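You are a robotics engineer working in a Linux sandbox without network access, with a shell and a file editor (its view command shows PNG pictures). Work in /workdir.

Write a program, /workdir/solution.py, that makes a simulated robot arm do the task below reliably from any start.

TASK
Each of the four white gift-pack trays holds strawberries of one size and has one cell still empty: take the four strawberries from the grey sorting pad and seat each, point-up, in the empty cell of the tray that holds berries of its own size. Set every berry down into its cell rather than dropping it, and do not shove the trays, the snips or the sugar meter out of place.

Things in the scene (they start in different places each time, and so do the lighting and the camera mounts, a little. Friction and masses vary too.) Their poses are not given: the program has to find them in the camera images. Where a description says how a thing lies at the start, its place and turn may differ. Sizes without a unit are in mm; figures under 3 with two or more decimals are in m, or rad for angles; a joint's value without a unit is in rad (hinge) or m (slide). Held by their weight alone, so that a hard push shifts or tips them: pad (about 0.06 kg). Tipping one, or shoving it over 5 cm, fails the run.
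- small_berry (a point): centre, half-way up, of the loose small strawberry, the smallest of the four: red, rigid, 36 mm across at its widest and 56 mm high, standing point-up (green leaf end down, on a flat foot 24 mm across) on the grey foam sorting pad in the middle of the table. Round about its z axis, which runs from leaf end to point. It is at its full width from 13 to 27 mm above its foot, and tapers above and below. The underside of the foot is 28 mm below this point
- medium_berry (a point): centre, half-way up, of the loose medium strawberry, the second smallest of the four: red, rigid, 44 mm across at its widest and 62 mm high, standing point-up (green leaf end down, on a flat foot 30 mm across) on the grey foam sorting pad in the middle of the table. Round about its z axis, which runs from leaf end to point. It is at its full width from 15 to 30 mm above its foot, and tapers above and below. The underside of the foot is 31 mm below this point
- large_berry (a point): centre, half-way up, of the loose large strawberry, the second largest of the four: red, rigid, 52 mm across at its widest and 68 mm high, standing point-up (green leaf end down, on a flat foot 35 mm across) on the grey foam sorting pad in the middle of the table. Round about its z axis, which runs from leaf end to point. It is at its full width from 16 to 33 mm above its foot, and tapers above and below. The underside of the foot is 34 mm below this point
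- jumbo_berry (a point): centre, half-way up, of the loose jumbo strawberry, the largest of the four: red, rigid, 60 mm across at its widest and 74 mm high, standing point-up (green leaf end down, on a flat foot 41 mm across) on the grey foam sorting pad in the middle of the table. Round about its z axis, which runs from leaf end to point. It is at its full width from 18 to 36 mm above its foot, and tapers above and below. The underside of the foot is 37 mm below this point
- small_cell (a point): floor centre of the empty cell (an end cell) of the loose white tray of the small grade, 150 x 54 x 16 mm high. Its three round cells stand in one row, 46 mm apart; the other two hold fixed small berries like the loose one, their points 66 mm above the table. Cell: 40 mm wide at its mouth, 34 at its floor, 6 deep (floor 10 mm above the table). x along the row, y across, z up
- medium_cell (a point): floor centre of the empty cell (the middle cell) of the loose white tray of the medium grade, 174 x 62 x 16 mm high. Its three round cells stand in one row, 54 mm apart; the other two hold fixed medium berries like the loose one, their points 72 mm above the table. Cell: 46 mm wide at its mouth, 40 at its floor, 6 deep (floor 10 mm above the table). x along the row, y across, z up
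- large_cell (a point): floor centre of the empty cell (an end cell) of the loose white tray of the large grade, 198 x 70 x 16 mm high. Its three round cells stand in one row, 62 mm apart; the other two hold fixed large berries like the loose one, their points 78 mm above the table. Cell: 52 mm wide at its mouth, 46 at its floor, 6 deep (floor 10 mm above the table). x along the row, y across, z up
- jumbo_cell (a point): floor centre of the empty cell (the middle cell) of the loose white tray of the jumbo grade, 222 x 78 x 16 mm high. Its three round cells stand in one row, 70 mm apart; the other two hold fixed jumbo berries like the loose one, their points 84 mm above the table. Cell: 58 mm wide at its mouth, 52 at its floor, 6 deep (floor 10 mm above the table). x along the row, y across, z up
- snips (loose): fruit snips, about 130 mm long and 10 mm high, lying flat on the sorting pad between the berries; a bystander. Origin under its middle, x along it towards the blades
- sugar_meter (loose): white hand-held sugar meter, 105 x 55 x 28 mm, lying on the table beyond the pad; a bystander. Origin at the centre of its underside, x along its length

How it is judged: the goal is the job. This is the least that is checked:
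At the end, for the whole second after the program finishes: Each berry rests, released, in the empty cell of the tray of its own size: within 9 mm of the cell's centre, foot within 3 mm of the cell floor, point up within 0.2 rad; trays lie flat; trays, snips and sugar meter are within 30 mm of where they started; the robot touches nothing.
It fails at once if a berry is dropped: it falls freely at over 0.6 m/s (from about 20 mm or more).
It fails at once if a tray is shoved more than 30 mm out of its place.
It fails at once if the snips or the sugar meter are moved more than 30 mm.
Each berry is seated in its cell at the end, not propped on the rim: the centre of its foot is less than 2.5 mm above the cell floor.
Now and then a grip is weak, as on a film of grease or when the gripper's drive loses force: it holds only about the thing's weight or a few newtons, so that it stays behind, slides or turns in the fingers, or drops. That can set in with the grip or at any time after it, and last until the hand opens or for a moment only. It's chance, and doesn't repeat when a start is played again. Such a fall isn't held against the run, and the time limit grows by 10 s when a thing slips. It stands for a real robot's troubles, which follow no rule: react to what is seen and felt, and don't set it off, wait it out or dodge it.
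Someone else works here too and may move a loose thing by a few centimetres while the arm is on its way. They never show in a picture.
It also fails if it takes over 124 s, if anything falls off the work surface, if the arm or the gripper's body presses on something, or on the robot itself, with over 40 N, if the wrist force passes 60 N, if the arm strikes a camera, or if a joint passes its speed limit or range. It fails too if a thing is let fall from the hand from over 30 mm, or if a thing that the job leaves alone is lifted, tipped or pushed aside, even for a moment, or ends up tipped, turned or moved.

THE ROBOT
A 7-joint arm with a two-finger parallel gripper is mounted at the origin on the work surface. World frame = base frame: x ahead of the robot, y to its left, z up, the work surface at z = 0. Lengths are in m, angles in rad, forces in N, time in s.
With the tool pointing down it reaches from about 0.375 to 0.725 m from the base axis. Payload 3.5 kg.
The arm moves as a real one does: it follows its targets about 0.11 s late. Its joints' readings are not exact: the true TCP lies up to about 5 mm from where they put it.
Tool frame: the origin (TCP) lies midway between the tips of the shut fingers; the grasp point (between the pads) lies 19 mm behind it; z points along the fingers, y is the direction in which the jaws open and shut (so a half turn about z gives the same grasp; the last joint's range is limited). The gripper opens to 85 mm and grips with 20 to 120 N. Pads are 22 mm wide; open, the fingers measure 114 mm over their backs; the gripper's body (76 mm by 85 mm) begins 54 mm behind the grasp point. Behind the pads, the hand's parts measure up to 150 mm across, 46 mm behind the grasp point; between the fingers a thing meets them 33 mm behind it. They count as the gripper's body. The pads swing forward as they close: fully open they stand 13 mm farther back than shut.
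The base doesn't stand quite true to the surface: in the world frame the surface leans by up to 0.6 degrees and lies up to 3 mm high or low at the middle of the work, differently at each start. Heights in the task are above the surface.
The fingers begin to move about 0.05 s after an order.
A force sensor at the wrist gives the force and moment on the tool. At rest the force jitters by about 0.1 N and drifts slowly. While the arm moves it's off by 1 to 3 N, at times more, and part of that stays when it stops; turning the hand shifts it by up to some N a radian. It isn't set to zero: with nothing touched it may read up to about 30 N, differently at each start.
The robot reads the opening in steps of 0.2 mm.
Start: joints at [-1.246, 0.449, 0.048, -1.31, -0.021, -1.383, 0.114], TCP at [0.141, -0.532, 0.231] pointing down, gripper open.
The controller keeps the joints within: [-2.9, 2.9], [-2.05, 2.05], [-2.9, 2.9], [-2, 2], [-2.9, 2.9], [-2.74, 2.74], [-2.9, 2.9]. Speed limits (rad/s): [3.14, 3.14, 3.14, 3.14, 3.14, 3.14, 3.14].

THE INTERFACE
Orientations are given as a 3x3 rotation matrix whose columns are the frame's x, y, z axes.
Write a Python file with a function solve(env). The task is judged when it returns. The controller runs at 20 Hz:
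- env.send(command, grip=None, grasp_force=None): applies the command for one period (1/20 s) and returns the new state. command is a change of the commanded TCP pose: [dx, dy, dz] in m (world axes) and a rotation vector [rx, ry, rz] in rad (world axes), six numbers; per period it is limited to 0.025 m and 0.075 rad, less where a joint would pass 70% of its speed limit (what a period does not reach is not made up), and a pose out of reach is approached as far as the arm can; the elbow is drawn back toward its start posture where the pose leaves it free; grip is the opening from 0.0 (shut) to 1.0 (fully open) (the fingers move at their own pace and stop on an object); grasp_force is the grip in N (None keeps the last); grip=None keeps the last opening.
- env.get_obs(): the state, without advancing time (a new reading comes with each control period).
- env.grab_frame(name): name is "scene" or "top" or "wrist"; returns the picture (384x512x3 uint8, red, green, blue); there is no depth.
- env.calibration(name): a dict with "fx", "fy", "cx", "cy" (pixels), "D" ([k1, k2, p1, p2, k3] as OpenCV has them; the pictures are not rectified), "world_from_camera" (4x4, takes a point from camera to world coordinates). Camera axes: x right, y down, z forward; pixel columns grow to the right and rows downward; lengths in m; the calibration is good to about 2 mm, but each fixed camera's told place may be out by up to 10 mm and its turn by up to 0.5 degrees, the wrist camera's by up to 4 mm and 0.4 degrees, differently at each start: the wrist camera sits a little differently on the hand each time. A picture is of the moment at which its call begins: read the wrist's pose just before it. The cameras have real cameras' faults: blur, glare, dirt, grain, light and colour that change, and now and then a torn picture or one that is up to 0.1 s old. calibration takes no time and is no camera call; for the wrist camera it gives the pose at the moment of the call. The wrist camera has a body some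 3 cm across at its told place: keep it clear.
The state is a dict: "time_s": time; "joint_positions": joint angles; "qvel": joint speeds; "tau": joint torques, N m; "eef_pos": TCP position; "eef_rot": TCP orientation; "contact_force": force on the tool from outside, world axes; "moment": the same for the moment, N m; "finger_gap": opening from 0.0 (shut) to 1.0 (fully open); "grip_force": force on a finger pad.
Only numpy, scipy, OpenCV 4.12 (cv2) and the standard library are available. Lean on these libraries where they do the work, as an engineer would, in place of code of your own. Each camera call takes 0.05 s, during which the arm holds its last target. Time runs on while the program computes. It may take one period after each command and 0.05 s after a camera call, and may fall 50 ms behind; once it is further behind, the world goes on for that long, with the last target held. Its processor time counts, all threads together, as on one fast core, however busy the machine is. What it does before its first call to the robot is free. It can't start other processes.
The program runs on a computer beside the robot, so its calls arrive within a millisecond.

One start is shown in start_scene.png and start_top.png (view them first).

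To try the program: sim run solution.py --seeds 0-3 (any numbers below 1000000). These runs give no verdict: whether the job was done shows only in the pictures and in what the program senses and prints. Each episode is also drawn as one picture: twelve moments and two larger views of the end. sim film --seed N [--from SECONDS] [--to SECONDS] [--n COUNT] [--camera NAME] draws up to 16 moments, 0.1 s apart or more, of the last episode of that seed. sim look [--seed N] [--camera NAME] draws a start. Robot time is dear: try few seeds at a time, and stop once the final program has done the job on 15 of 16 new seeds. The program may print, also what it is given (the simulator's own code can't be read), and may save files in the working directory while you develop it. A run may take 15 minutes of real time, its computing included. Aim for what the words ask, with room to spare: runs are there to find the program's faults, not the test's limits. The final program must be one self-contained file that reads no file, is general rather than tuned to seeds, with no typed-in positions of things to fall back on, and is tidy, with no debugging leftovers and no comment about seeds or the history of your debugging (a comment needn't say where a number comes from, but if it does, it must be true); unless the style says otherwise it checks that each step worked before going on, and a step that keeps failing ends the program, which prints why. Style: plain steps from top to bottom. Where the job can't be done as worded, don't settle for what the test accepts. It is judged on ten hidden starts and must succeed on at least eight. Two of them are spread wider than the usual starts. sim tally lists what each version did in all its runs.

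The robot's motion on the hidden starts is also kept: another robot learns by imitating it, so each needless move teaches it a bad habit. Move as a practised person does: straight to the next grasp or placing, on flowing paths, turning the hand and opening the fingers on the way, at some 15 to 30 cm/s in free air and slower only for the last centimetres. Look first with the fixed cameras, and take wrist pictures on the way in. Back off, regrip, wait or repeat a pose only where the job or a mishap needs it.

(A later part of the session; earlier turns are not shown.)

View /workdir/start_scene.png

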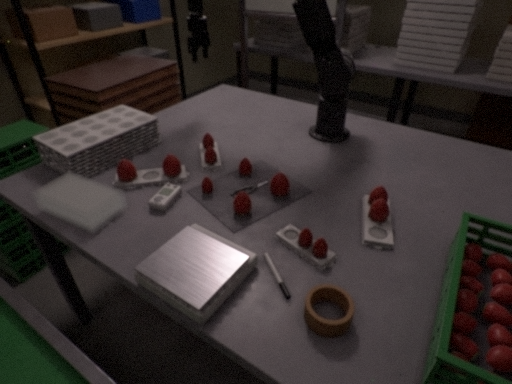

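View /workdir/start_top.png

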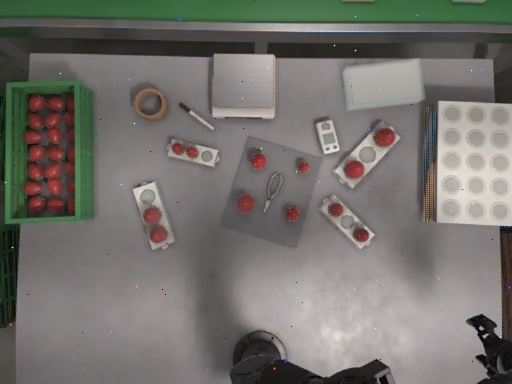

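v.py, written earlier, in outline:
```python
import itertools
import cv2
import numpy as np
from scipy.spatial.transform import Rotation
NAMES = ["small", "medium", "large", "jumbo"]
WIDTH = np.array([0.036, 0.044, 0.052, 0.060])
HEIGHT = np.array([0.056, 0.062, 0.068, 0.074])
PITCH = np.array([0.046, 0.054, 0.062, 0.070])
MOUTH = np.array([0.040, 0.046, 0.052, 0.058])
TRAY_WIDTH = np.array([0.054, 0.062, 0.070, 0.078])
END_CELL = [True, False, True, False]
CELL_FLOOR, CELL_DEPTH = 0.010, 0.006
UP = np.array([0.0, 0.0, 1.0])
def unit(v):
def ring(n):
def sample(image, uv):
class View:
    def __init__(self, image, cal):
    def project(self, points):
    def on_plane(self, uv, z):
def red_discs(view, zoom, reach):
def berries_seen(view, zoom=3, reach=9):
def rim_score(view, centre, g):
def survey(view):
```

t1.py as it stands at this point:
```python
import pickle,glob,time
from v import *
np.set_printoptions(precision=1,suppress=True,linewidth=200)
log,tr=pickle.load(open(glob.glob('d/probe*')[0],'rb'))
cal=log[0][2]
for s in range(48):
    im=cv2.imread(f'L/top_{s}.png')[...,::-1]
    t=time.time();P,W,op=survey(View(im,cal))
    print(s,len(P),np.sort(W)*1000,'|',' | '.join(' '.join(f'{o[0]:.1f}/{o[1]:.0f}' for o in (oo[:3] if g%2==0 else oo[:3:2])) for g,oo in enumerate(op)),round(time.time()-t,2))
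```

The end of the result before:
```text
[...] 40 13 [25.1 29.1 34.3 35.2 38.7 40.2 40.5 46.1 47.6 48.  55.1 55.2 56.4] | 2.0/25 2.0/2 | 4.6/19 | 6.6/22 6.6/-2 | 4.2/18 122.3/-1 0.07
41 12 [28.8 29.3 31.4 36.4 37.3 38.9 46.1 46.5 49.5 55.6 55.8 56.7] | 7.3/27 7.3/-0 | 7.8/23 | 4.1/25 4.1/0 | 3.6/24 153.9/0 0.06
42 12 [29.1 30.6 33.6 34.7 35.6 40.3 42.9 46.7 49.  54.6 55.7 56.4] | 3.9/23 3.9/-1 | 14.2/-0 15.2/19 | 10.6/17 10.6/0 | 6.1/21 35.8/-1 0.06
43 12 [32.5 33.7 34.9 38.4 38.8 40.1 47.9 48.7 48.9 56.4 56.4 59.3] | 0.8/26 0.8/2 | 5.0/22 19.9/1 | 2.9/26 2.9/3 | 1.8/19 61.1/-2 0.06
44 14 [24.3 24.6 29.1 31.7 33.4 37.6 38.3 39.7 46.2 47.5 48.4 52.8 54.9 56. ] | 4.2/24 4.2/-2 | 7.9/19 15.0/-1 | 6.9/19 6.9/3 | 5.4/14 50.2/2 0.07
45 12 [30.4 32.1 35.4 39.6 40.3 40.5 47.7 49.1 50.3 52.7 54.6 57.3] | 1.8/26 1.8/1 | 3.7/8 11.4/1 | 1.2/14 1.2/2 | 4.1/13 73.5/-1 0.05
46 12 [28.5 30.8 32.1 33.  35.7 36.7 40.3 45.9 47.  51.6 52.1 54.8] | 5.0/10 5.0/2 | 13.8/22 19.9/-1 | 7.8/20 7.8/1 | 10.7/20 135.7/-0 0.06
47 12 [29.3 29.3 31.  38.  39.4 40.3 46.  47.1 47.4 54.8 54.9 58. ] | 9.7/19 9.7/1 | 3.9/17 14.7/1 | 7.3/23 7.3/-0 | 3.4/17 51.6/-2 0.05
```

```bash
cd /workdir; cat > t2.py <<'E'
import pickle,glob,time
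from v import *
from scipy.optimize import least_squares
np.set_printoptions(precision=3,suppress=True,linewidth=200)
log,tr=pickle.load(open(glob.glob('d/probe*')[0],'rb'))
P,W,op=survey(View(log[0][3],log[0][2]))
G=np.argsort(np.argsort(W))//3
V=[View(l[3],l[2]) for l in log if l[0]=='wrist']
hs=np.array([0,.1,.24,.36,.48,.6,.7,.8,.88,.95,1]); rs=np.array([.68,.88,.99,1,.99,.9,.78,.6,.43,.24,.05])
def surf(g,rs): return (ring(48)[None]*(rs*WIDTH[g]/2)[:,None,None]+UP*(hs*HEIGHT[g])[:,None,None]).reshape(-1,3)
N=ring(48)[:,:2]
def edges(v,uv,L,frac):
    s=np.arange(-L-3,L+3.1,.5)
    pr=sample(v.red,uv[:,None]+N[:,None]*s[None,:,None])
    lev=np.median(sample(v.red,(uv*.6+.4*uv.mean(0))[None]))
    e=pr-frac*lev
    cr=(e[:,:-1]>0)&(e[:,1:]<=0)
    pos=s[:-1]+.5*e[:,:-1]/(e[:,:-1]-e[:,1:]+1e-9)
    pos=np.where(cr,pos,1e3); k=np.abs(pos).argmin(1); d=pos[np.arange(48),k]
    return d,(np.abs(d)<L)
def fit(v,g,p,frac,rs):
    S=surf(g,rs)
    for L in (10,6,4,3,3):
        uv=v.project(S+p); k=(uv@N.T).argmax(0); X=S[k]+p; uv=uv[k]
        d,ok=edges(v,uv,L,frac)
        ok&=(uv[:,0]>4)&(uv[:,0]<507)&(uv[:,1]>4)
        if ok.sum()<30: return None
        J=np.stack([((v.project(X+e*1e-4)-uv)*N).sum(1)/1e-4 for e in np.eye(3)],1)
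        r=d.copy()
        for _ in range(3):
            w=ok/(1+(r/(L/4))**2); dp=np.linalg.solve(J.T@(J*w[:,None]),J.T@(w*np.where(ok,d,0))); r=d-J@dp
        p=p+dp
    return p,uv+N*d[:,None],ok&(np.abs(r)<2.5),np.median(np.abs(r))
for frac in (.2,.35,.5):
  rs=np.array([.68,.88,.99,1,.99,.9,.78,.6,.43,.24,.05])
  for it in range(2):
    obs=[]
    for vi,v in enumerate(V):
        for p,w in berries_seen(v,1,31):
            i=np.linalg.norm(P-p,axis=1).argmin()
            if np.linalg.norm(P[i]-p)>.035: continue
            f=fit(v,G[i],p*[1,1,0]+UP*.007,frac,rs)
            if f and f[2].sum()>36: obs.append((vi,i,f))
    def res(x):
        r2=rs.copy(); r2[1:]=x[:10]; out=[]
        for n,(vi,i,f) in enumerate(obs):
            uv=V[vi].project(surf(G[i],r2)+x[10+3*n:13+3*n])
            out.append(((uv@N.T).max(0)-(f[1]*N).sum(1))[f[2]])
        return np.r_[np.concatenate(out),(x[:10]-rs[1:])*10,(x[2]-1)*1000]
    x=least_squares(res,np.r_[rs[1:],np.concatenate([o[2][0] for o in obs])],loss='soft_l1',f_scale=.5,x_scale='jac',max_nfev=15).x
    rs[1:]=x[:10]
  print(frac,rs,np.std(res(x)))
  for vi,i,f in sorted(obs,key=lambda o:o[1]): print('  ',i,G[i],vi,(f[0]*1000).round(1),f[2].sum(),round(f[3],2),V[vi].project(f[0]).round())
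E
python3 t2.py
```

```text
0.2 [0.68  0.968 1.02  1.    1.015 0.92  0.776 0.607 0.434 0.26  0.053] 0.565770056390856
   2 3 4 [587.9 270.6   7.7] 44 0.25 [246.  93.]
   2 3 5 [591.5 268.3   9.9] 47 0.28 [341. 117.]
   3 2 0 [ 391.  -369.9   22.1] 47 0.27 [ 73. 230.]
   3 2 1 [ 400.5 -364.5   11.8] 47 0.38 [316. 154.]
   4 2 2 [611.2 -60.3  10.9] 48 0.22 [317.  74.]
   4 2 3 [610.8 -60.   10.9] 48 0.32 [334.  64.]
   5 2 0 [ 385.8 -296.5    6.7] 44 0.21 [ 81. 267.]
   5 2 1 [ 382.5 -305.     9.2] 48 0.26 [284. 191.]
   6 1 1 [ 630.6 -227.     5.7] 48 0.24 [113.  60.]
   6 1 2 [ 630.7 -237.6    5.8] 37 0.39 [463.  58.]
   7 1 1 [ 518.9 -229.1    8.1] 48 0.24 [173. 138.]
   7 1 2 [ 519.9 -235.3    9.4] 46 0.32 [448. 152.]
   8 1 1 [467.5  85.2   5.6] 48 0.25 [ 42. 287.]
   8 1 2 [470.8  79.8  11. ] 47 0.31 [205. 192.]
   8 1 3 [468.4  80.4   5.1] 48 0.45 [193. 211.]
   8 1 4 [470.5  80.2   9. ] 47 0.34 [425. 209.]
   9 0 4 [440.9 344.7  14. ] 45 0.18 [181. 240.]
   9 0 5 [441.9 344.4   7.7] 44 0.39 [170. 137.]
   10 0 2 [413.7 312.8   8.1] 45 0.27 [ 46. 232.]
   10 0 5 [417.7 303.5   9.2] 48 0.25 [175. 184.]
   11 0 1 [529.3 -78.7  12.2] 48 0.24 [ 82. 199.]
   11 0 2 [532.9 -77.   10.4] 47 0.44 [327. 142.]
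   11 0 3 [532.3 -77.6   8.5] 47 0.34 [346. 150.]
0.35 [0.68  0.923 0.979 1.    0.991 0.891 0.755 0.583 0.41  0.23  0.018] 0.4945650523133579
   2 3 4 [588.1 270.8   3.7] 42 0.24 [246.  93.]
   2 3 5 [593.1 267.3   4.8] 46 0.3 [341. 117.]
   3 2 0 [ 405.8 -354.5    2.8] 48 0.19 [ 71. 231.]
   3 2 1 [ 397.1 -365.8    1.7] 46 0.31 [316. 154.]
   4 2 2 [611.8 -61.7   2.8] 47 0.28 [317.  75.]
   4 2 3 [611.4 -61.2   6. ] 46 0.34 [334.  64.]
   5 2 0 [ 391.5 -288.1   -2.1] 48 0.23 [ 80. 268.]
   5 2 1 [ 378.3 -303.9   -1.5] 47 0.26 [284. 192.]
   6 1 1 [ 633.8 -224.6   -0.9] 47 0.3 [112.  60.]
   6 1 2 [ 632.  -243.    -0.8] 39 0.3 [464.  58.]
   7 1 1 [ 520.5 -223.8   -5.4] 48 0.23 [172. 138.]
   7 1 2 [ 518.8 -241.1    2.5] 45 0.3 [448. 152.]
   8 1 1 [466.9  97.2  -2.8] 48 0.2 [ 42. 288.]
   8 1 2 [467.4  82.    0.5] 48 0.31 [205. 193.]
   8 1 3 [465.7  82.2  -1.2] 48 0.34 [193. 212.]
   8 1 4 [468.   76.3   4.1] 46 0.27 [425. 209.]
   9 0 4 [436.1 348.    6. ] 48 0.19 [180. 240.]
   9 0 5 [438.1 345.5  -1.7] 44 0.38 [169. 137.]
   10 0 2 [410.  320.    1.1] 48 0.18 [ 45. 233.]
   10 0 5 [413.4 303.    0.7] 45 0.28 [175. 184.]
   11 0 1 [530.9 -69.5   1.1] 48 0.21 [ 82. 199.]
   11 0 2 [530.9 -80.4  -2.3] 48 0.31 [327. 143.]
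   11 0 3 [530.8 -80.6   0.3] 46 0.31 [346. 150.]
0.5 [0.68  0.907 0.976 1.    0.997 0.89  0.761 0.588 0.427 0.238 0.026] 0.5724924910044566
   1 3 2 [653.8  53.8  -7.1] 37 0.52 [220.  39.]
   2 3 4 [588.4 271.2  -2.5] 42 0.26 [246.  93.]
   2 3 5 [595.3 265.7  -3.4] 45 0.56 [341. 117.]
   3 2 0 [ 412.1 -347.9   -6.2] 48 0.15 [ 71. 231.]
   3 2 1 [ 393.7 -367.1   -9.5] 47 0.38 [317. 155.]
   4 2 2 [612.9 -63.6  -7.5] 46 0.2 [317.  75.]
   4 2 3 [611.9 -62.3   1.3] 45 0.35 [334.  64.]
   5 2 0 [ 399.  -277.2  -13.6] 47 0.5 [ 80. 268.]
   5 2 1 [ 373.6 -302.8  -13.6] 48 0.24 [285. 192.]
   6 1 1 [ 636.8 -222.3   -7.5] 47 0.34 [112.  60.]
   6 1 2 [ 633.2 -248.6   -8.3] 37 0.2 [464.  58.]
   7 1 1 [ 522.  -219.3  -17.9] 48 0.25 [172. 139.]
   7 1 2 [ 517.9 -245.1   -2.8] 44 0.45 [448. 152.]
   8 1 1 [465.7 113.1 -14. ] 48 0.2 [ 41. 289.]
   8 1 2 [463.7  84.4 -10.8] 48 0.26 [205. 193.]
   8 1 3 [463.4  83.8  -6.9] 46 0.27 [193. 212.]
   8 1 4 [466.2  73.4  -0.2] 45 0.34 [425. 210.]
   9 0 4 [432.2 350.4  -0.9] 48 0.26 [180. 241.]
   9 0 5 [432.1 347.4 -16.8] 46 0.48 [168. 137.]
   10 0 2 [405.3 328.8  -7.7] 47 0.2 [ 45. 233.]
   10 0 5 [405.8 302.2 -14.4] 42 0.4 [174. 185.]
   11 0 1 [532.  -62.7  -7.4] 48 0.18 [ 82. 199.]
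   11 0 2 [529.2 -83.8 -15.4] 47 0.33 [327. 143.]
   11 0 3 [529.2 -83.6  -8.7] 45 0.46 [346. 151.]
```

```bash
cd /workdir; cat > solution.py <<'E'
"""Seat each loose strawberry, point-up, in the empty cell of the tray of its own size."""
import itertools

import cv2
import numpy as np
from scipy.spatial.transform import Rotation

cv2.setNumThreads(1)

# The things, by grade (m).
NAMES = ["small", "medium", "large", "jumbo"]
WIDTH = np.array([0.036, 0.044, 0.052, 0.060])
HEIGHT = np.array([0.056, 0.062, 0.068, 0.074])
PITCH = np.array([0.046, 0.054, 0.062, 0.070])
MOUTH = np.array([0.040, 0.046, 0.052, 0.058])
FIXED = [(1, 2), (-1, 1), (1, 2), (-1, 1)]  # a tray's berries, in pitches from its empty cell
CELL_FLOOR, CELL_DEPTH, PAD_TOP = 0.010, 0.006, 0.004
# A berry's profile: share of its height, share of its greatest radius.
PROFILE = np.array([(0, .68), (.1, .92), (.24, 1), (.36, 1), (.48, 1), (.6, .91), (.7, .77),
                    (.8, .6), (.88, .43), (.95, .25), (1, .04)])

# The hand and its motion.
STROKE = 0.085
GRIP_HEIGHT = np.array([0.017, 0.018, 0.019, 0.022])  # TCP above the foot of a held berry
GRIP_FORCE = 35.0
TRAVEL_HEIGHT = 0.125  # of the lowest point of the hand or its load
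SPEED, CLIMB, TURN = 0.29, 0.22, 1.3  # peak m/s across, peak m/s up or down, peak rad/s
UP = np.array([0.0, 0.0, 1.0])


class Failure(Exception):
    """The job cannot go on."""


# ---------------------------------------------------------------- geometry

def unit(v):
    return v / np.linalg.norm(v, axis=-1, keepdims=True)


def wrap(angle):
    return (angle + np.pi) % (2 * np.pi) - np.pi


def heading(yaw):
    return np.array([np.cos(yaw), np.sin(yaw), 0.0])


def azimuth(v):
    return np.arctan2(v[1], v[0])


def ring(n):
    return np.array([heading(a) for a in np.arange(n) * 2 * np.pi / n])


def ease(u):
    u = min(max(u, 0.0), 1.0)
    return u * u * (3 - 2 * u)


def hand_rotation(yaw, lean=0.0):
    """Tool pointing down with its x axis (the camera's side) along yaw, leant about the jaw axis."""
    return Rotation.from_euler("ZYX", [yaw, lean, np.pi]).as_matrix()


CIRCLE = ring(48)
NORMALS = CIRCLE[:, :2]
SHAPES = [np.vstack([CIRCLE * r * w / 2 + UP * z * h for z, r in PROFILE]) for w, h in zip(WIDTH, HEIGHT)]


# ---------------------------------------------------------------- pictures

def sample(image, uv):
    uv = uv.astype(np.float32)
    return cv2.remap(image, uv[..., 0], uv[..., 1], cv2.INTER_LINEAR, borderMode=cv2.BORDER_REPLICATE)


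class View:
    """A picture, as brightness and redness, with its camera's geometry."""

    def __init__(self, image, cal):
        self.K = np.array([[cal["fx"], 0, cal["cx"]], [0, cal["fy"], cal["cy"]], [0, 0, 1]])
        self.D = np.array(cal["D"], float)
        pose = np.array(cal["world_from_camera"])
        self.R, self.eye = pose[:3, :3], pose[:3, 3]
        r, g, b = cv2.split(cv2.GaussianBlur(image.astype(np.float32), (0, 0), 0.7))
        self.grey = (r + g + b) / 3
        tint_r, tint_b = (np.median((c - g)[::8, ::8]) for c in (r, b))
        r, b = r - g - tint_r, b - g - tint_b
        self.red = np.minimum(r + b, 1.5 * r - b)  # near zero for grey, orange and purple
        self.blocked = np.ones(self.red.shape, np.uint8)
        self.blocked[3:-3, 3:-3] = 0

    def project(self, points):
        c = (points - self.eye) @ self.R
        xy = c[..., :2] / np.maximum(c[..., 2:], 0.01)
        r2 = np.minimum((xy ** 2).sum(-1, keepdims=True), 2.0)
        return xy * (1 + self.D[0] * r2 + self.D[1] * r2 ** 2) * np.diag(self.K)[:2] + self.K[:2, 2]

    def on_plane(self, uv, z):
        xy = cv2.undistortPoints(np.array(uv, float).reshape(1, 1, 2), self.K, self.D)[0, 0]
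        ray = self.R @ np.r_[xy, 1]
        return self.eye + ray * (z - self.eye[2]) / ray[2]

    def block(self, points):
        """Mark the picture of a convex body as hiding what is behind it."""
        hull = cv2.convexHull(np.rint(self.project(points)).astype(np.int32))
        cv2.fillConvexPoly(self.blocked, hull, 1)
        cv2.polylines(self.blocked, [hull], True, 1, 5)

    def shows(self, uv):
        return sample(self.blocked, uv[None])[0] == 0


def red_discs(view, zoom, window):
    """The round red things in a picture, as (foot position, width) if they stand on the table."""
    red = cv2.morphologyEx(view.red, cv2.MORPH_CLOSE, np.ones((3, 3)))
    level = cv2.dilate(cv2.blur(red, (5, 5)), np.ones((window, window)))
    mask = np.uint8(cv2.resize(red - np.maximum(0.25 * level, 18), None, fx=zoom, fy=zoom) > 0)
    mask &= cv2.resize(np.uint8(level > 35), None, fx=zoom, fy=zoom)
    contours, _ = cv2.findContours(mask, cv2.RETR_EXTERNAL, cv2.CHAIN_APPROX_SIMPLE)
    cv2.drawContours(mask, contours, -1, 1, cv2.FILLED)
    depth = cv2.distanceTransform(mask, cv2.DIST_L2, 5) / zoom
    smooth = cv2.GaussianBlur(depth, (0, 0), zoom)
    rows, cols = np.nonzero((smooth == cv2.dilate(smooth, np.ones((5, 5)))) & (depth > 3.5))
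    discs, found = [], []
    for k in np.argsort(-depth[rows, cols]):
        uv, radius = (np.array([cols[k], rows[k]]) + 0.5) / zoom - 0.5, depth[rows[k], cols[k]]
        if all(np.linalg.norm(uv - c) > 1.1 * r for c, r in discs):
            discs.append((uv, radius))
            centre = view.on_plane(uv, 0.033)
            width = 2 * radius * ((centre - view.eye) @ view.R[:, 2]) / view.K[0, 0]
            if 0.022 < width < 0.08:
                found.append((centre - 0.026 * UP, width))
    return found


def berry_edges(view, uv, reach):
    """How far along its normal each outline point is from the nearest edge of a red region."""
    steps = np.arange(-reach, reach + 0.1, 0.5)
    level = np.median(sample(view.red, (0.6 * uv + 0.4 * uv.mean(0))[None]))
    over = sample(view.red, uv[:, None] + NORMALS[:, None] * steps[:, None]) - 0.22 * max(level, 35)
    inner, outer = over[:, :-1], over[:, 1:]
    crossing = np.where((inner > 0) & (outer <= 0), steps[:-1] + 0.5 * inner / np.maximum(inner - outer, 1e-6), 99)
    offset = crossing[np.arange(len(uv)), np.abs(crossing).argmin(1)]
    return offset, (offset < 99) & (level > 25)


def rim_edges(view, uv, reach):
    """The same for the step from a cell's shaded wall up to the tray's white top."""
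    steps = np.arange(-reach - 1, reach + 1.1, 0.5)
    grey = sample(view.grey, uv[:, None] + NORMALS[:, None] * steps[:, None])
    rise = grey[:, 4:] - grey[:, :-4]
    best = rise.argmax(1)
    return steps[2:-2][best], (rise.max(1) > 3) & (best > 0) & (best < rise.shape[1] - 1)


def fit_outline(view, shape, pos, edges, spread, reaches=(10, 6, 3, 3)):
    """Shift a convex shape until its outline lies on the edges in the picture.

    spread says how far along each axis it may be from pos. Returns (position, covariance),
    or None if too little of the outline is in sight or if it does not match.
    """
    prior, start = np.diag(1 / np.square(spread)), pos
    for reach in reaches:
        points = shape + pos
        points = points[(view.project(points) @ NORMALS.T).argmax(0)]
        uv = view.project(points)
        offset, found = edges(view, uv, reach)
        seen = view.shows(uv)
        found &= seen
        if found.sum() < 12:
            return None
        offset = np.where(found, offset, 0)
        J = ((view.project(points + 1e-4 * np.eye(3)[:, None]) - uv) * NORMALS).sum(-1).T / 1e-4
        miss = offset
        for _ in range(3):
            weighted = J.T * (found / (1 + (3 * miss / reach) ** 2)) / 2.0 ** 2
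            cov = np.linalg.inv(weighted @ J + prior)
            shift = cov @ (weighted @ offset + prior @ (start - pos))
            miss = offset - J @ shift
        pos = pos + shift
    good = (found & (np.abs(miss) < 1.2)).sum()
    return (pos, cov) if good >= max(14, 0.6 * seen.sum()) else None


def rim_contrast(view, grade, cell):
    """How clearly an empty cell shows within a few mm of cell, in grey levels."""
    grid = np.array([(x, y, CELL_DEPTH) for x in range(-3, 4) for y in range(-3, 4)]) * [0.002, 0.002, 1]
    inner, outer = (sample(view.grey, view.project(cell + grid[:, None] + CIRCLE * (MOUTH[grade] / 2 + d)))
                    for d in (-0.002, 0.004))
    return np.percentile(outer - inner, 30, axis=1).max()


# ---------------------------------------------------------------- where things are

class Thing:
    """Kalman estimate of a loose berry's foot, or of a tray's empty cell and the heading of its row."""

    def __init__(self, grade, pos, yaw=0.0, slots=(0,)):
        self.grade, self.slots = grade, slots
        self.pos, self.yaw = np.array(pos, float), yaw
        self.seen_at = -np.inf
        self.doubt(0.012)

    def doubt(self, spread):
        self.cov = np.diag(np.square([spread, spread, 0.005, 10 * spread]))
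        self.strays = 0

    def spot(self, slot):
        return self.pos + slot * PITCH[self.grade] * heading(self.yaw)

    def berries(self):
        return [self.spot(slot) for slot in self.slots]

    def update(self, slot, pos, cov):
        """Take in a sighting of one slot, unless it is too far from where the slot should be."""
        H = np.c_[np.eye(3), slot * PITCH[self.grade] * heading(self.yaw + np.pi / 2)]
        surprise, S = pos - self.spot(slot), H @ self.cov @ H.T + cov
        if surprise @ np.linalg.solve(S, surprise) > 16:
            return False
        gain = self.cov @ H.T @ np.linalg.inv(S)
        change = gain @ surprise
        self.pos, self.yaw = self.pos + change[:3], self.yaw + change[3]
        self.cov = self.cov - gain @ H @ self.cov
        return True


def survey(view):
    """Find the four loose berries and the four trays in a top view; None if they are not all there."""
    around = CIRCLE * np.array([0.05, 0.065, 0.08])[:, None, None] + 0.026 * UP
    found = [(p, w) for p, w in red_discs(view, 3, 9) if p[0] > 0.15 and np.hypot(*p[:2]) < 0.88
             and np.mean(np.abs(sample(view.red, view.project(p + around))) > 40) < 0.4]  # not in the crate
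    if len(found) < 12:
        return None
    feet, widths = np.array([p for p, _ in found]), np.array([w for _, w in found])
    misfit = ((widths[:, None] - WIDTH) / 0.003) ** 2
    options = []
    for grade, (near, far) in enumerate(FIXED):
        pairs = []
        for i, j in itertools.permutations(range(len(feet)), 2):
            row = feet[j] - feet[i]
            miss = np.linalg.norm(row) - (far - near) * PITCH[grade]
            if abs(miss) < 0.012 and (near > 0 or i < j):
                cell = (feet[i] + feet[j]) / 2 - (near + far) / 2 * PITCH[grade] * unit(row)
                tray = Thing(grade, [cell[0], cell[1], CELL_FLOOR], azimuth(row), FIXED[grade])
                cost = (miss / 0.002) ** 2 + misfit[[i, j], grade].sum() - rim_contrast(view, grade, tray.pos)
                pairs.append((cost, {i, j}, tray))
        options.append(sorted(pairs, key=lambda pair: pair[0])[:3])
    best, best_cost = None, np.inf
    for choice in itertools.product(*options):
        used = set().union(*(pair[1] for pair in choice))
        if len(used) < 8:
            continue
        for loose in itertools.combinations(set(range(len(feet))) - used, 4):
            loose = sorted(loose, key=lambda k: widths[k])
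            scatter = np.linalg.norm(feet[loose] - feet[loose].mean(0), axis=1).max()
            cost = sum(pair[0] for pair in choice) + misfit[loose, range(4)].sum() + (scatter / 0.04) ** 2
            if cost < best_cost and scatter < 0.2:
                berries = [Thing(g, [*feet[k, :2], PAD_TOP]) for g, k in enumerate(loose)]
                best, best_cost = (berries, [pair[2] for pair in choice]), cost
    return best


def sightings(view, thing, discs):
    """Fit the berries of a thing in a wrist view; returns [(slot, position, covariance)]."""
    grade, spots = thing.grade, thing.berries()
    near = [[np.r_[p[:2], spot[2]] for p, w in discs
             if abs(w - WIDTH[grade]) < 0.006 and np.linalg.norm((p - spot)[:2]) < 0.07] for spot in spots]
    guesses = [g for g in itertools.product(*near)
               if len(g) == 1 or np.linalg.norm(g[1] - g[0] - spots[1] + spots[0]) < 0.4 * PITCH[grade]]
    if guesses:
        starts = min(guesses, key=lambda g: np.linalg.norm(np.subtract(g, spots)))
    else:
        limit = 0.45 * np.linalg.norm(spots[-1] - spots[0])
        starts = [next((p for p in ps if np.linalg.norm(p - spot) < limit), spot) for ps, spot in zip(near, spots)]
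    fits = [fit_outline(view, SHAPES[grade], start, berry_edges, (0.02, 0.02, 0.012)) for start in starts]
    return [(slot, *fit) for slot, fit in zip(thing.slots, fits) if fit and abs(fit[0][2] - thing.pos[2]) < 0.018]


def sighting_error(view, pos, velocity):
    """Covariance of what an outline fit cannot know: arm error, edge bias and the picture's age."""
    ray = pos - view.eye
    return (0.004 ** 2 * (ray @ ray) * np.eye(3) + 0.012 ** 2 * np.outer(ray, ray)
            + 0.02 ** 2 * np.outer(velocity, velocity))


def track(view, thing, discs, velocity, now):
    """Refine a thing's place from a wrist view, and follow it if it has been moved."""
    thing.cov = thing.cov + np.diag(np.square([0.0004, 0.0004, 0.0003, 0.002]))
    seen = [(slot, pos, cov + sighting_error(view, pos, velocity)) for slot, pos, cov in sightings(view, thing, discs)]
    if seen:
        if any([thing.update(*s) for s in seen]):
            thing.seen_at, thing.strays = now, 0
        else:
            thing.strays += 1
            if thing.strays >= 2:
                thing.doubt(0.03)
                for s in seen:
                    thing.update(*s)
    if 0 not in thing.slots and np.linalg.norm((thing.pos - view.eye)[:2]) < 0.2:
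        rim = CIRCLE * MOUTH[thing.grade] / 2 + CELL_DEPTH * UP
        fit = fit_outline(view, rim, thing.pos, rim_edges, (0.01, 0.01, 0.004), (7, 4, 3))
        if fit and thing.update(0, fit[0], fit[1] + sighting_error(view, fit[0], velocity)):
            thing.seen_at = now


# ---------------------------------------------------------------- the robot

class Robot:
    """The arm, its hand and its wrist camera, with what they know of the things."""

    def __init__(self, env):
        self.env, self.obs = env, env.get_obs()
        self.pos, self.yaw, self.lean = self.tcp(), azimuth(self.obs["eef_rot"][:, 0]), 0.0
        self.sent_pos, self.sent_rot = self.tcp(), np.array(self.obs["eef_rot"])
        self.trail = [(self.now() - 1, self.pos)]
        self.bias, self.velocity = np.zeros(3), np.zeros(3)
        self.berries, self.trays = [], []
        self.load, self.load_foot = None, None  # the berry in the hand, and its foot in the tool frame

    def now(self):
        return self.obs["time_s"]

    def tcp(self):
        return np.array(self.obs["eef_pos"])

    def gap(self):
        return self.obs["finger_gap"] * STROKE

    def to_world(self, points):
        return self.tcp() + points @ self.obs["eef_rot"].T

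    def send(self, pos, yaw, lean=0.0, opening=None, trim=True):
        """One control period towards a pose; trim works off the arm's standing error."""
        step = pos + self.bias - self.sent_pos
        step *= min(1, 0.0249 / (np.linalg.norm(step) + 1e-12))
        turn = Rotation.from_matrix(hand_rotation(yaw, lean) @ self.sent_rot.T).as_rotvec()
        turn *= min(1, 0.0749 / (np.linalg.norm(turn) + 1e-12))
        grip = None if opening is None else min(opening / STROKE, 1.0)
        before, then = self.tcp(), self.now()
        self.obs = self.env.send(np.r_[step, turn], grip=grip, grasp_force=GRIP_FORCE)
        self.velocity = (self.tcp() - before) / (self.now() - then)
        self.sent_pos, self.sent_rot = self.sent_pos + step, Rotation.from_rotvec(turn).as_matrix() @ self.sent_rot
        self.pos, self.yaw, self.lean = pos, yaw, lean
        self.trail = self.trail[-7:] + [(self.now(), pos)]
        if trim:
            times, path = zip(*self.trail)
            due = np.array([np.interp(self.now() - 0.1, times, axis) for axis in np.transpose(path)])
            pace = np.ptp(path, axis=0) / 0.008
            self.bias = np.clip(self.bias + 0.2 * (due - self.tcp()) / (1 + pace ** 2), -0.01, 0.01)

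    def hold(self, opening=None):
        self.send(self.pos, self.yaw, self.lean, opening, trim=False)

    def wrist_view(self):
        """A wrist picture with the hand's own parts blocked out."""
        self.obs = self.env.get_obs()
        cal = self.env.calibration("wrist")
        view = View(self.env.grab_frame("wrist"), cal)
        half = self.gap() / 2
        tip = -0.013 * (self.gap() / STROKE) ** 2.7
        parts = [[(-0.04, 0.038), (-0.043, 0.043), (-0.073, -0.09)]]
        for side in (-1, 1):
            parts.append([(-0.011, 0.011), (side * half, side * (half + 0.009)), (tip, tip - 0.04)])
            parts.append([(-0.018, 0.018), (side * (half + 0.002), side * (half + 0.035)), (tip - 0.034, tip - 0.06)])
            parts.append([(-0.02, 0.02), (side * 0.6 * half, side * 0.075), (-0.062, -0.085)])
        for part in parts:
            view.block(self.to_world(np.array(list(itertools.product(*part)))))
        return view

    def look(self):
        """Take a wrist picture and update the load and every thing near the hand."""
        view = self.wrist_view()
        if self.load:
            foot = self.to_world(self.load_foot)
            fit = fit_outline(view, SHAPES[self.load.grade], foot, berry_edges, (0.003, 0.003, 0.0015))
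            if fit:
                self.load_foot += 0.5 * (fit[0] - foot) @ self.obs["eef_rot"]
            view.block(SHAPES[self.load.grade] + self.to_world(self.load_foot))
        discs = red_discs(view, 1, 31)
        for thing in self.berries + self.trays:
            if thing is not self.load and np.linalg.norm((thing.pos - view.eye)[:2]) < 0.25:
                track(view, thing, discs, self.velocity, self.now())

    def move(self, goal, top, opening=None, end_speed=0.0, watch=lambda: True):
        """Arch over to goal() -> (TCP position, yaw) by way of TCP height top, looking on the way.

        The path bends to follow the goal. Returns False as soon as watch() does.
        """
        start, yaw0 = self.pos, self.yaw
        end, yaw1 = goal()
        distance = np.linalg.norm((end - start)[:2])
        across = max(1.5 * distance / SPEED, 1.5 * abs(yaw1 - yaw0) / TURN, 2.2 * np.sqrt(distance), 0.1)
        up, down = (max(1.5 * abs(top - z) / CLIMB, 2.2 * np.sqrt(abs(top - z)), 0.1) for z in (start[2], end[2]))
        down *= 1.25
        leave = 0.5 * up if start[2] < top - 0.04 else 0.0
        sink = max(leave + across - min(0.5 * down, 0.5 * across), up)
        total = max(sink + down, leave + across)

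        def pose(t):
            s = ease((t - leave) / across)
            z = start[2] + (top - start[2]) * ease(t / up) + (end[2] - top) * ease((t - sink) / down)
            return np.r_[(start + s * (end - start))[:2], z], yaw0 + s * (yaw1 - yaw0)

        t = 0.0
        while t < total - end_speed:
            (p0, a0), (p1, a1) = pose(t), pose(t + 0.15)
            looking = np.linalg.norm(p1 - p0) < 0.15 * 0.23 and abs(a1 - a0) < 0.15 * 0.9
            for _ in range(2):
                t += 0.075 if looking else 0.05
                wanted, wanted_yaw = goal()
                if np.linalg.norm((wanted - end)[:2]) > 0.009 and t > sink:
                    return self.move(goal, top, opening, end_speed, watch)
                end = end + np.clip(0.5 * (wanted - end), -0.005, 0.005)
                yaw1 += np.clip(0.5 * (wanted_yaw - yaw1), -0.02, 0.02)
                self.send(*pose(t), opening=opening if t > leave else None)
                if not watch():
                    return False
            if looking and t < total - end_speed:
                self.look()
        return True


# ---------------------------------------------------------------- choosing grasps

def wrist_turn(pos, yaw):
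    """Roughly the last joint's angle for a hand pointing down at pos."""
    return 0.1 + azimuth(pos) - yaw


def reachable_yaw(pos, yaw):
    """yaw, give or take whole turns, nearest the middle of the last joint's range."""
    return yaw + wrist_turn(pos, yaw) - wrap(wrist_turn(pos, yaw))


def jaw_opening(grade):
    return min(WIDTH[grade] + 0.026, STROKE)


def crowding(robot, thing, yaw):
    """A penalty for open fingers, astride the thing, coming near other berries."""
    cost, half = 0.0, jaw_opening(thing.grade) / 2
    for other in robot.berries + robot.trays:
        for spot in other.berries():
            along, across = np.abs((spot - thing.pos) @ hand_rotation(yaw))[:2]
            if other is not robot.berries[thing.grade]:
                room = np.hypot(max(along - 0.014, 0), max(across - half - 0.022, half - across, 0))
                cost += (max(0.018 - room + WIDTH[other.grade] / 2, 0) / 0.006) ** 2
    return cost


def place_yaws(robot, tray):
    """The ways to hold the hand over a tray's cell, jaws across the row, as (cost, yaw)."""
    ways = []
    for side, skew in itertools.product((0, np.pi), np.linspace(-0.4, 0.4, 9)):
        yaw = reachable_yaw(tray.pos, tray.yaw + side + skew)
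        if abs(wrist_turn(tray.pos, yaw)) < 2.55:
            blind = side > 0 and min(tray.slots) > 0  # the tray's berries are hidden behind the hand
            ways.append((crowding(robot, tray, yaw) + 12 * skew ** 2 + 1.5 * blind, yaw))
    return ways


def plan_grasp(robot, grade):
    """The hand's yaws for picking and placing a berry with most room and least turning: (cost, pick, place)."""
    berry = robot.berries[grade]
    picks = [(crowding(robot, berry, yaw), yaw) for yaw in azimuth(berry.pos) + np.arange(-2.4, 2.61, 0.1)]
    places = place_yaws(robot, robot.trays[grade])
    return min((c1 + c2 + 0.5 * (pick - robot.yaw) ** 2 + 0.5 * (place - pick) ** 2, pick, place)
               for c1, pick in picks for c2, place in places)


# ---------------------------------------------------------------- the steps

def look_over_table(robot):
    for _ in range(4):
        frames = [robot.env.grab_frame("top") for _ in range(3)]
        things = survey(View(np.median(frames, axis=0), robot.env.calibration("top")))
        if things:
            robot.berries, robot.trays = things
            return
    raise Failure("the top camera does not show four loose berries and four trays")


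def pick(robot, berry, yaw):
    grade = berry.grade
    robot.move(lambda: (berry.pos + GRIP_HEIGHT[grade] * UP, yaw), TRAVEL_HEIGHT, jaw_opening(grade))
    for _ in range(20):
        gap = robot.gap()
        robot.hold(0.0)
        if robot.obs["grip_force"] > 0.5 * GRIP_FORCE and gap - robot.gap() < 0.0005:
            break
    if abs(robot.gap() - WIDTH[grade]) > 0.003:
        return False
    robot.load, robot.load_foot = berry, (berry.pos - robot.tcp()) @ robot.obs["eef_rot"]
    return True


def place(robot, tray, yaw):
    berry, skew = robot.load, yaw - tray.yaw

    def over_cell():
        return tray.pos + 0.005 * UP - hand_rotation(tray.yaw + skew) @ robot.load_foot, tray.yaw + skew

    def holding():
        return robot.gap() > WIDTH[berry.grade] - 0.008

    if not robot.move(over_cell, TRAVEL_HEIGHT - 0.01 + robot.load_foot[2], end_speed=0.05, watch=holding):
        raise Failure("lost")
    forces = []
    while True:
        forces.append(robot.obs["contact_force"][2])
        if len(forces) > 2 and forces[-1] - np.median(forces) > 3:
            break
        if robot.to_world(robot.load_foot)[2] < tray.pos[2] - 0.008:
            break
        robot.send(robot.pos - 0.0007 * UP, robot.yaw, trim=False)
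    berry.pos = robot.to_world(robot.load_foot)
    print("set down", NAMES[berry.grade], (berry.pos - tray.pos) * 1000, robot.load_foot * 1000, np.round(forces, 1))
    robot.pos = robot.pos + 0.001 * UP
    robot.load = None
    berry.doubt(0.003)
    for _ in range(4):
        robot.hold(jaw_opening(berry.grade) - 0.008)
    return True


def solve(env):
    robot = Robot(env)
    try:
        look_over_table(robot)
        todo = [0, 1, 2, 3]
        while todo:
            plans = {grade: plan_grasp(robot, grade) for grade in todo}
            grade = min(todo, key=lambda g: plans[g][0] + 10 * np.linalg.norm(robot.berries[g].pos - robot.pos))
            _, pick_yaw, place_yaw = plans[grade]
            if not pick(robot, robot.berries[grade], pick_yaw):
                raise Failure("missed")
            place(robot, robot.trays[grade], place_yaw)
            todo.remove(grade)
        end = np.r_[robot.pos[:2], TRAVEL_HEIGHT]
        robot.move(lambda: (end, robot.yaw), TRAVEL_HEIGHT)
        for b, t in zip(robot.berries, robot.trays):
            print((b.pos - t.pos) * 1000)
    except Failure as why:
        print("Stopped:", why)
E
cat > rec.py <<'E'

# ---- development recorder
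import pickle as _pk, time as _tm
_solve = solve
_look = Robot.look
_LOG = dict(steps=[], frames=[], states=[])
def _state(r):
    return dict(t=r.now(), things=[(t.pos.copy(), t.yaw, t.seen_at) for t in r.berries + r.trays], load=r.load and r.load.grade, foot=None if r.load_foot is None else r.load_foot.copy(), bias=r.bias.copy(), vel=r.velocity.copy(), n=len(_LOG['frames']))
def _look2(self,*a,**k):
    t=_tm.process_time(); r=_look(self,*a,**k); s=_state(self); s['cpu']=_tm.process_time()-t; _LOG['states'].append(s); return r
Robot.look = _look2
class _Env:
    def __init__(s, e): s.e = e
    def get_obs(s): return s.e.get_obs()
    def calibration(s, n): return s.e.calibration(n)
    def send(s, c, grip=None, grasp_force=None):
        o = s.e.send(c, grip=grip, grasp_force=grasp_force); _LOG['steps'].append((np.array(c), grip, o)); return o
    def grab_frame(s, n):
        o = s.e.get_obs(); c = s.e.calibration(n); im = s.e.grab_frame(n); _LOG['frames'].append((n, o, c, im)); return im
def solve(env):
    np.set_printoptions(precision=1, suppress=True, linewidth=200)
    name=f'd/run_{int(_tm.time()*1000)%10**9}.pkl'; print(name)
    try: _solve(_Env(env))
    finally: _pk.dump(_LOG, open(name, 'wb'))
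E
cat > t1.py <<'E'
import pickle,glob,time
from solution import *
np.set_printoptions(precision=1,suppress=True,linewidth=200)
log,tr=pickle.load(open(glob.glob('d/probe*')[0],'rb'))
cal=log[0][2];I=[]
for s in range(48):
    im=cv2.imread(f'L/top_{s}.png')
    t=time.time();v=View(im[...,::-1],cal);r=survey(v);t=time.time()-t
    if r is None: print(s,'none')
    else:
        for b in r[0]+r[1]:
            u=v.project(b.pos+.015*UP).round().astype(int)
            cv2.putText(im,'SMLJ'[b.grade],(u[0]-4,u[1]+4),0,.45,(255,0,0) if len(b.slots)>1 else (0,255,255),1)
    if t>.1: print(s,t)
    I.append(im[90:280,80:430])
cv2.imwrite('m.png',np.vstack([np.hstack(I[i:i+5]) for i in range(0,45,5)]))
E
python3 t1.py
```

View /workdir/m.png

```text
32 0.5739791393280029
```

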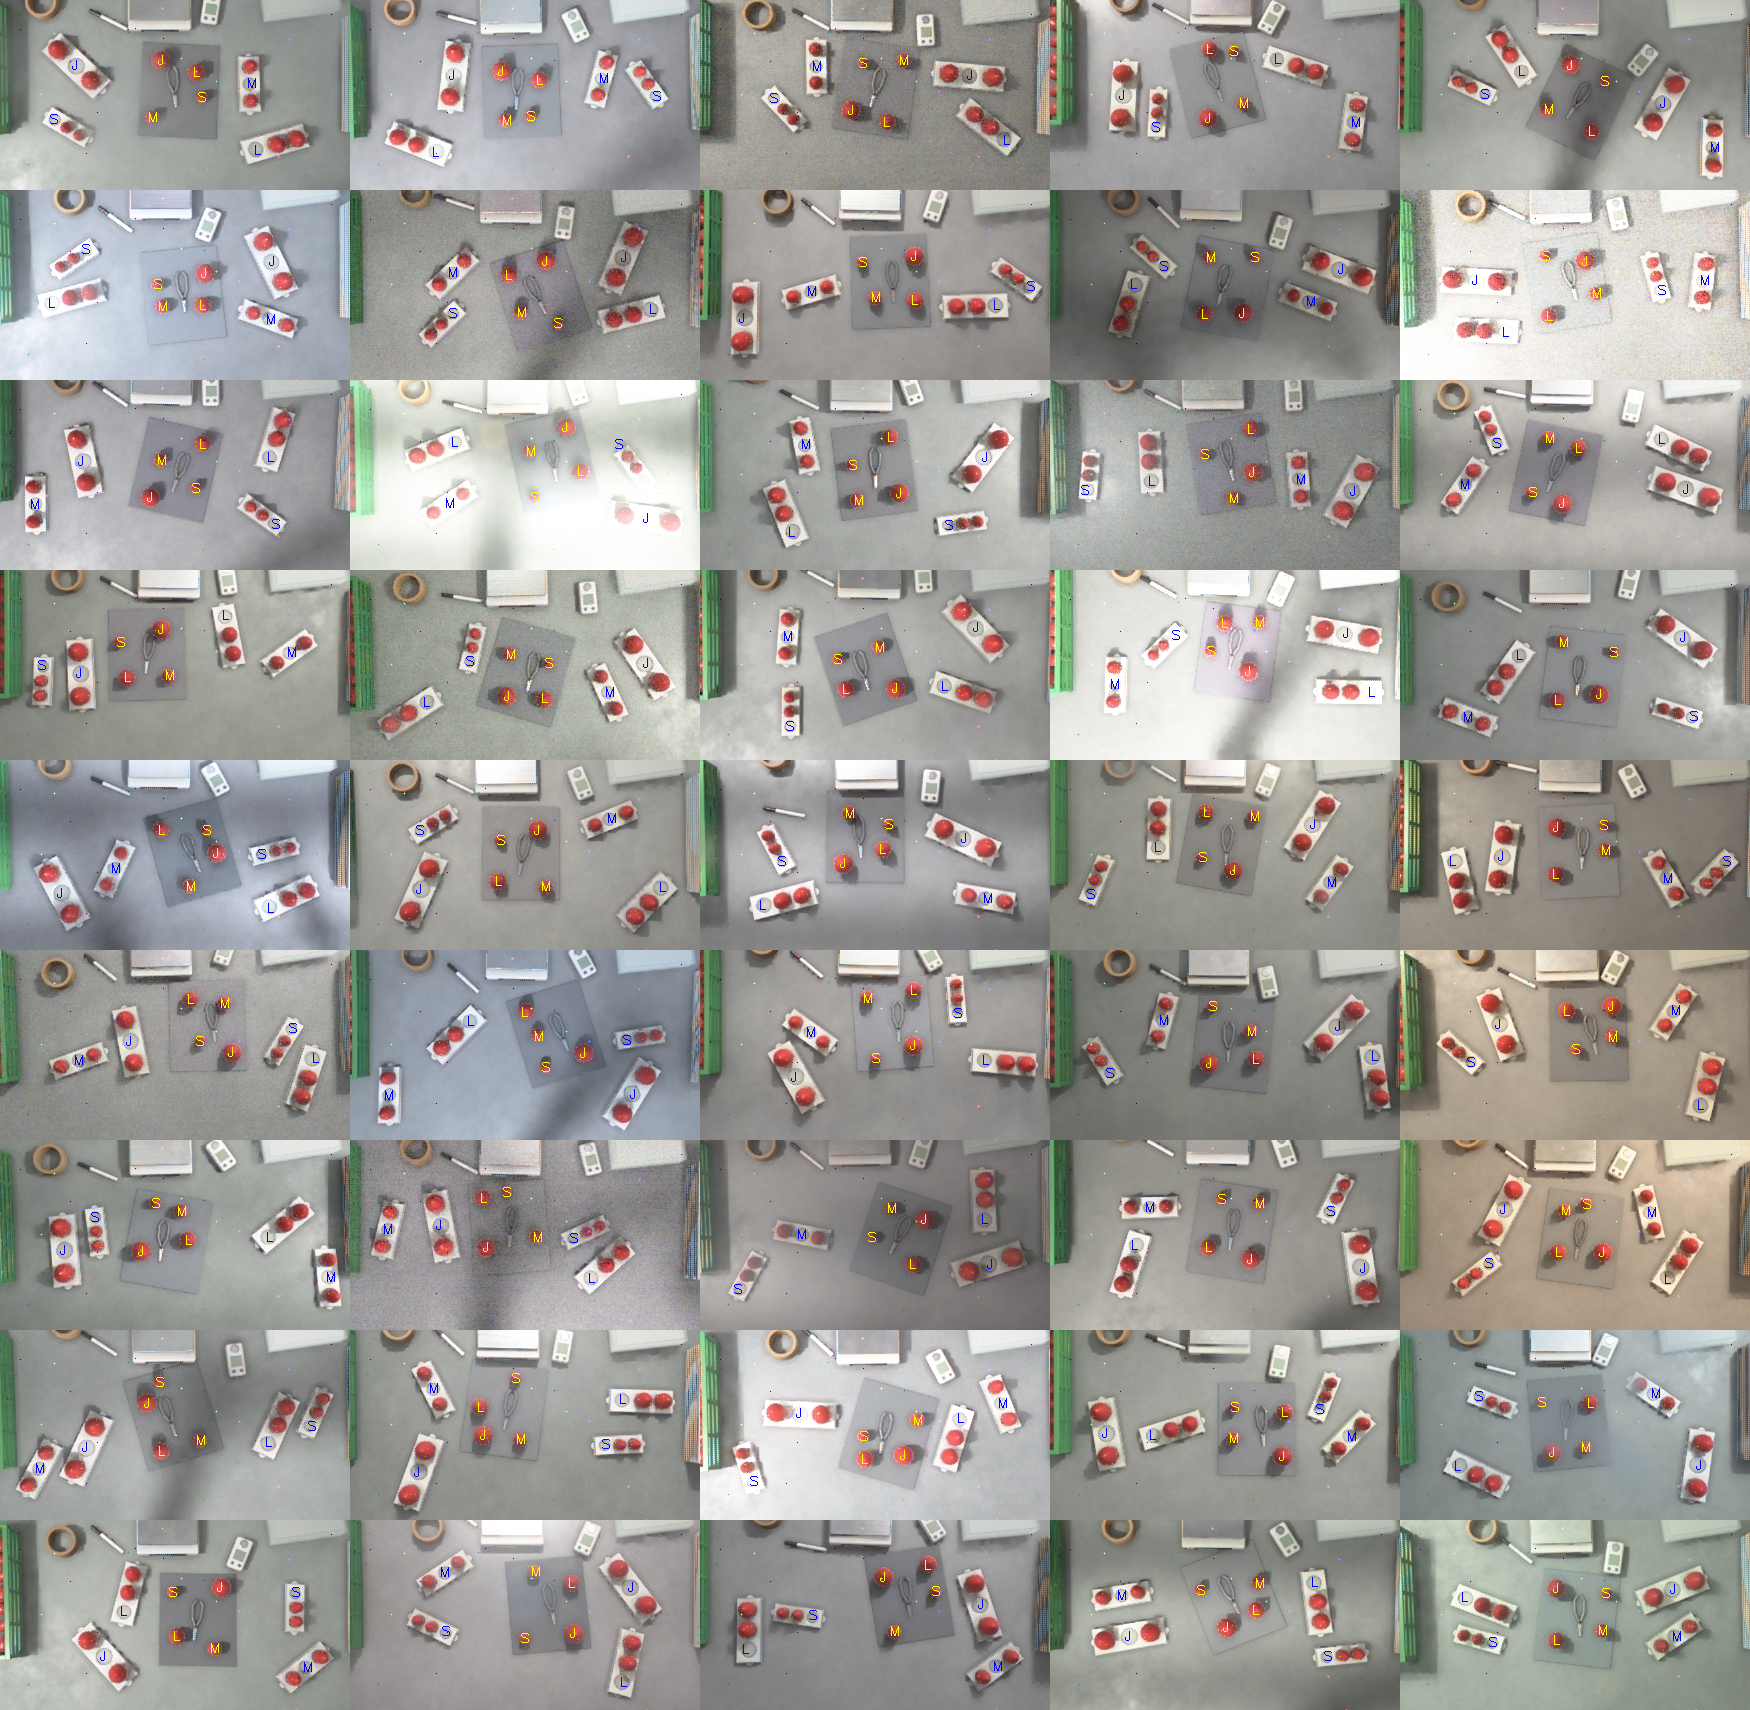

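```bash
cd /workdir; cat > go.sh <<'E'
cat solution.py rec.py > dev.py; sim run dev.py --seeds $1
E
time sh go.sh 1
```

```text
seed 1: ran (11.68 s, 0.08 s of it while the program computed)
  peaks (forces smoothed over 0.04 s; joint_speed as a share of its limit): {'wrist_N': 30.4, 'joint_speed': 0.46}
  printed:
    d/run_215315949.pkl
    set down medium [0.1 0.  9. ] [-0.4 -1.5 18. ] [-1.7 21.5 27.9]
    Stopped: lost
seed 1 drawn, picture: /workdir/pics/film_2_1.png
1 run

real	1m23.435s
user	0m0.041s
sys	0m0.013s
```

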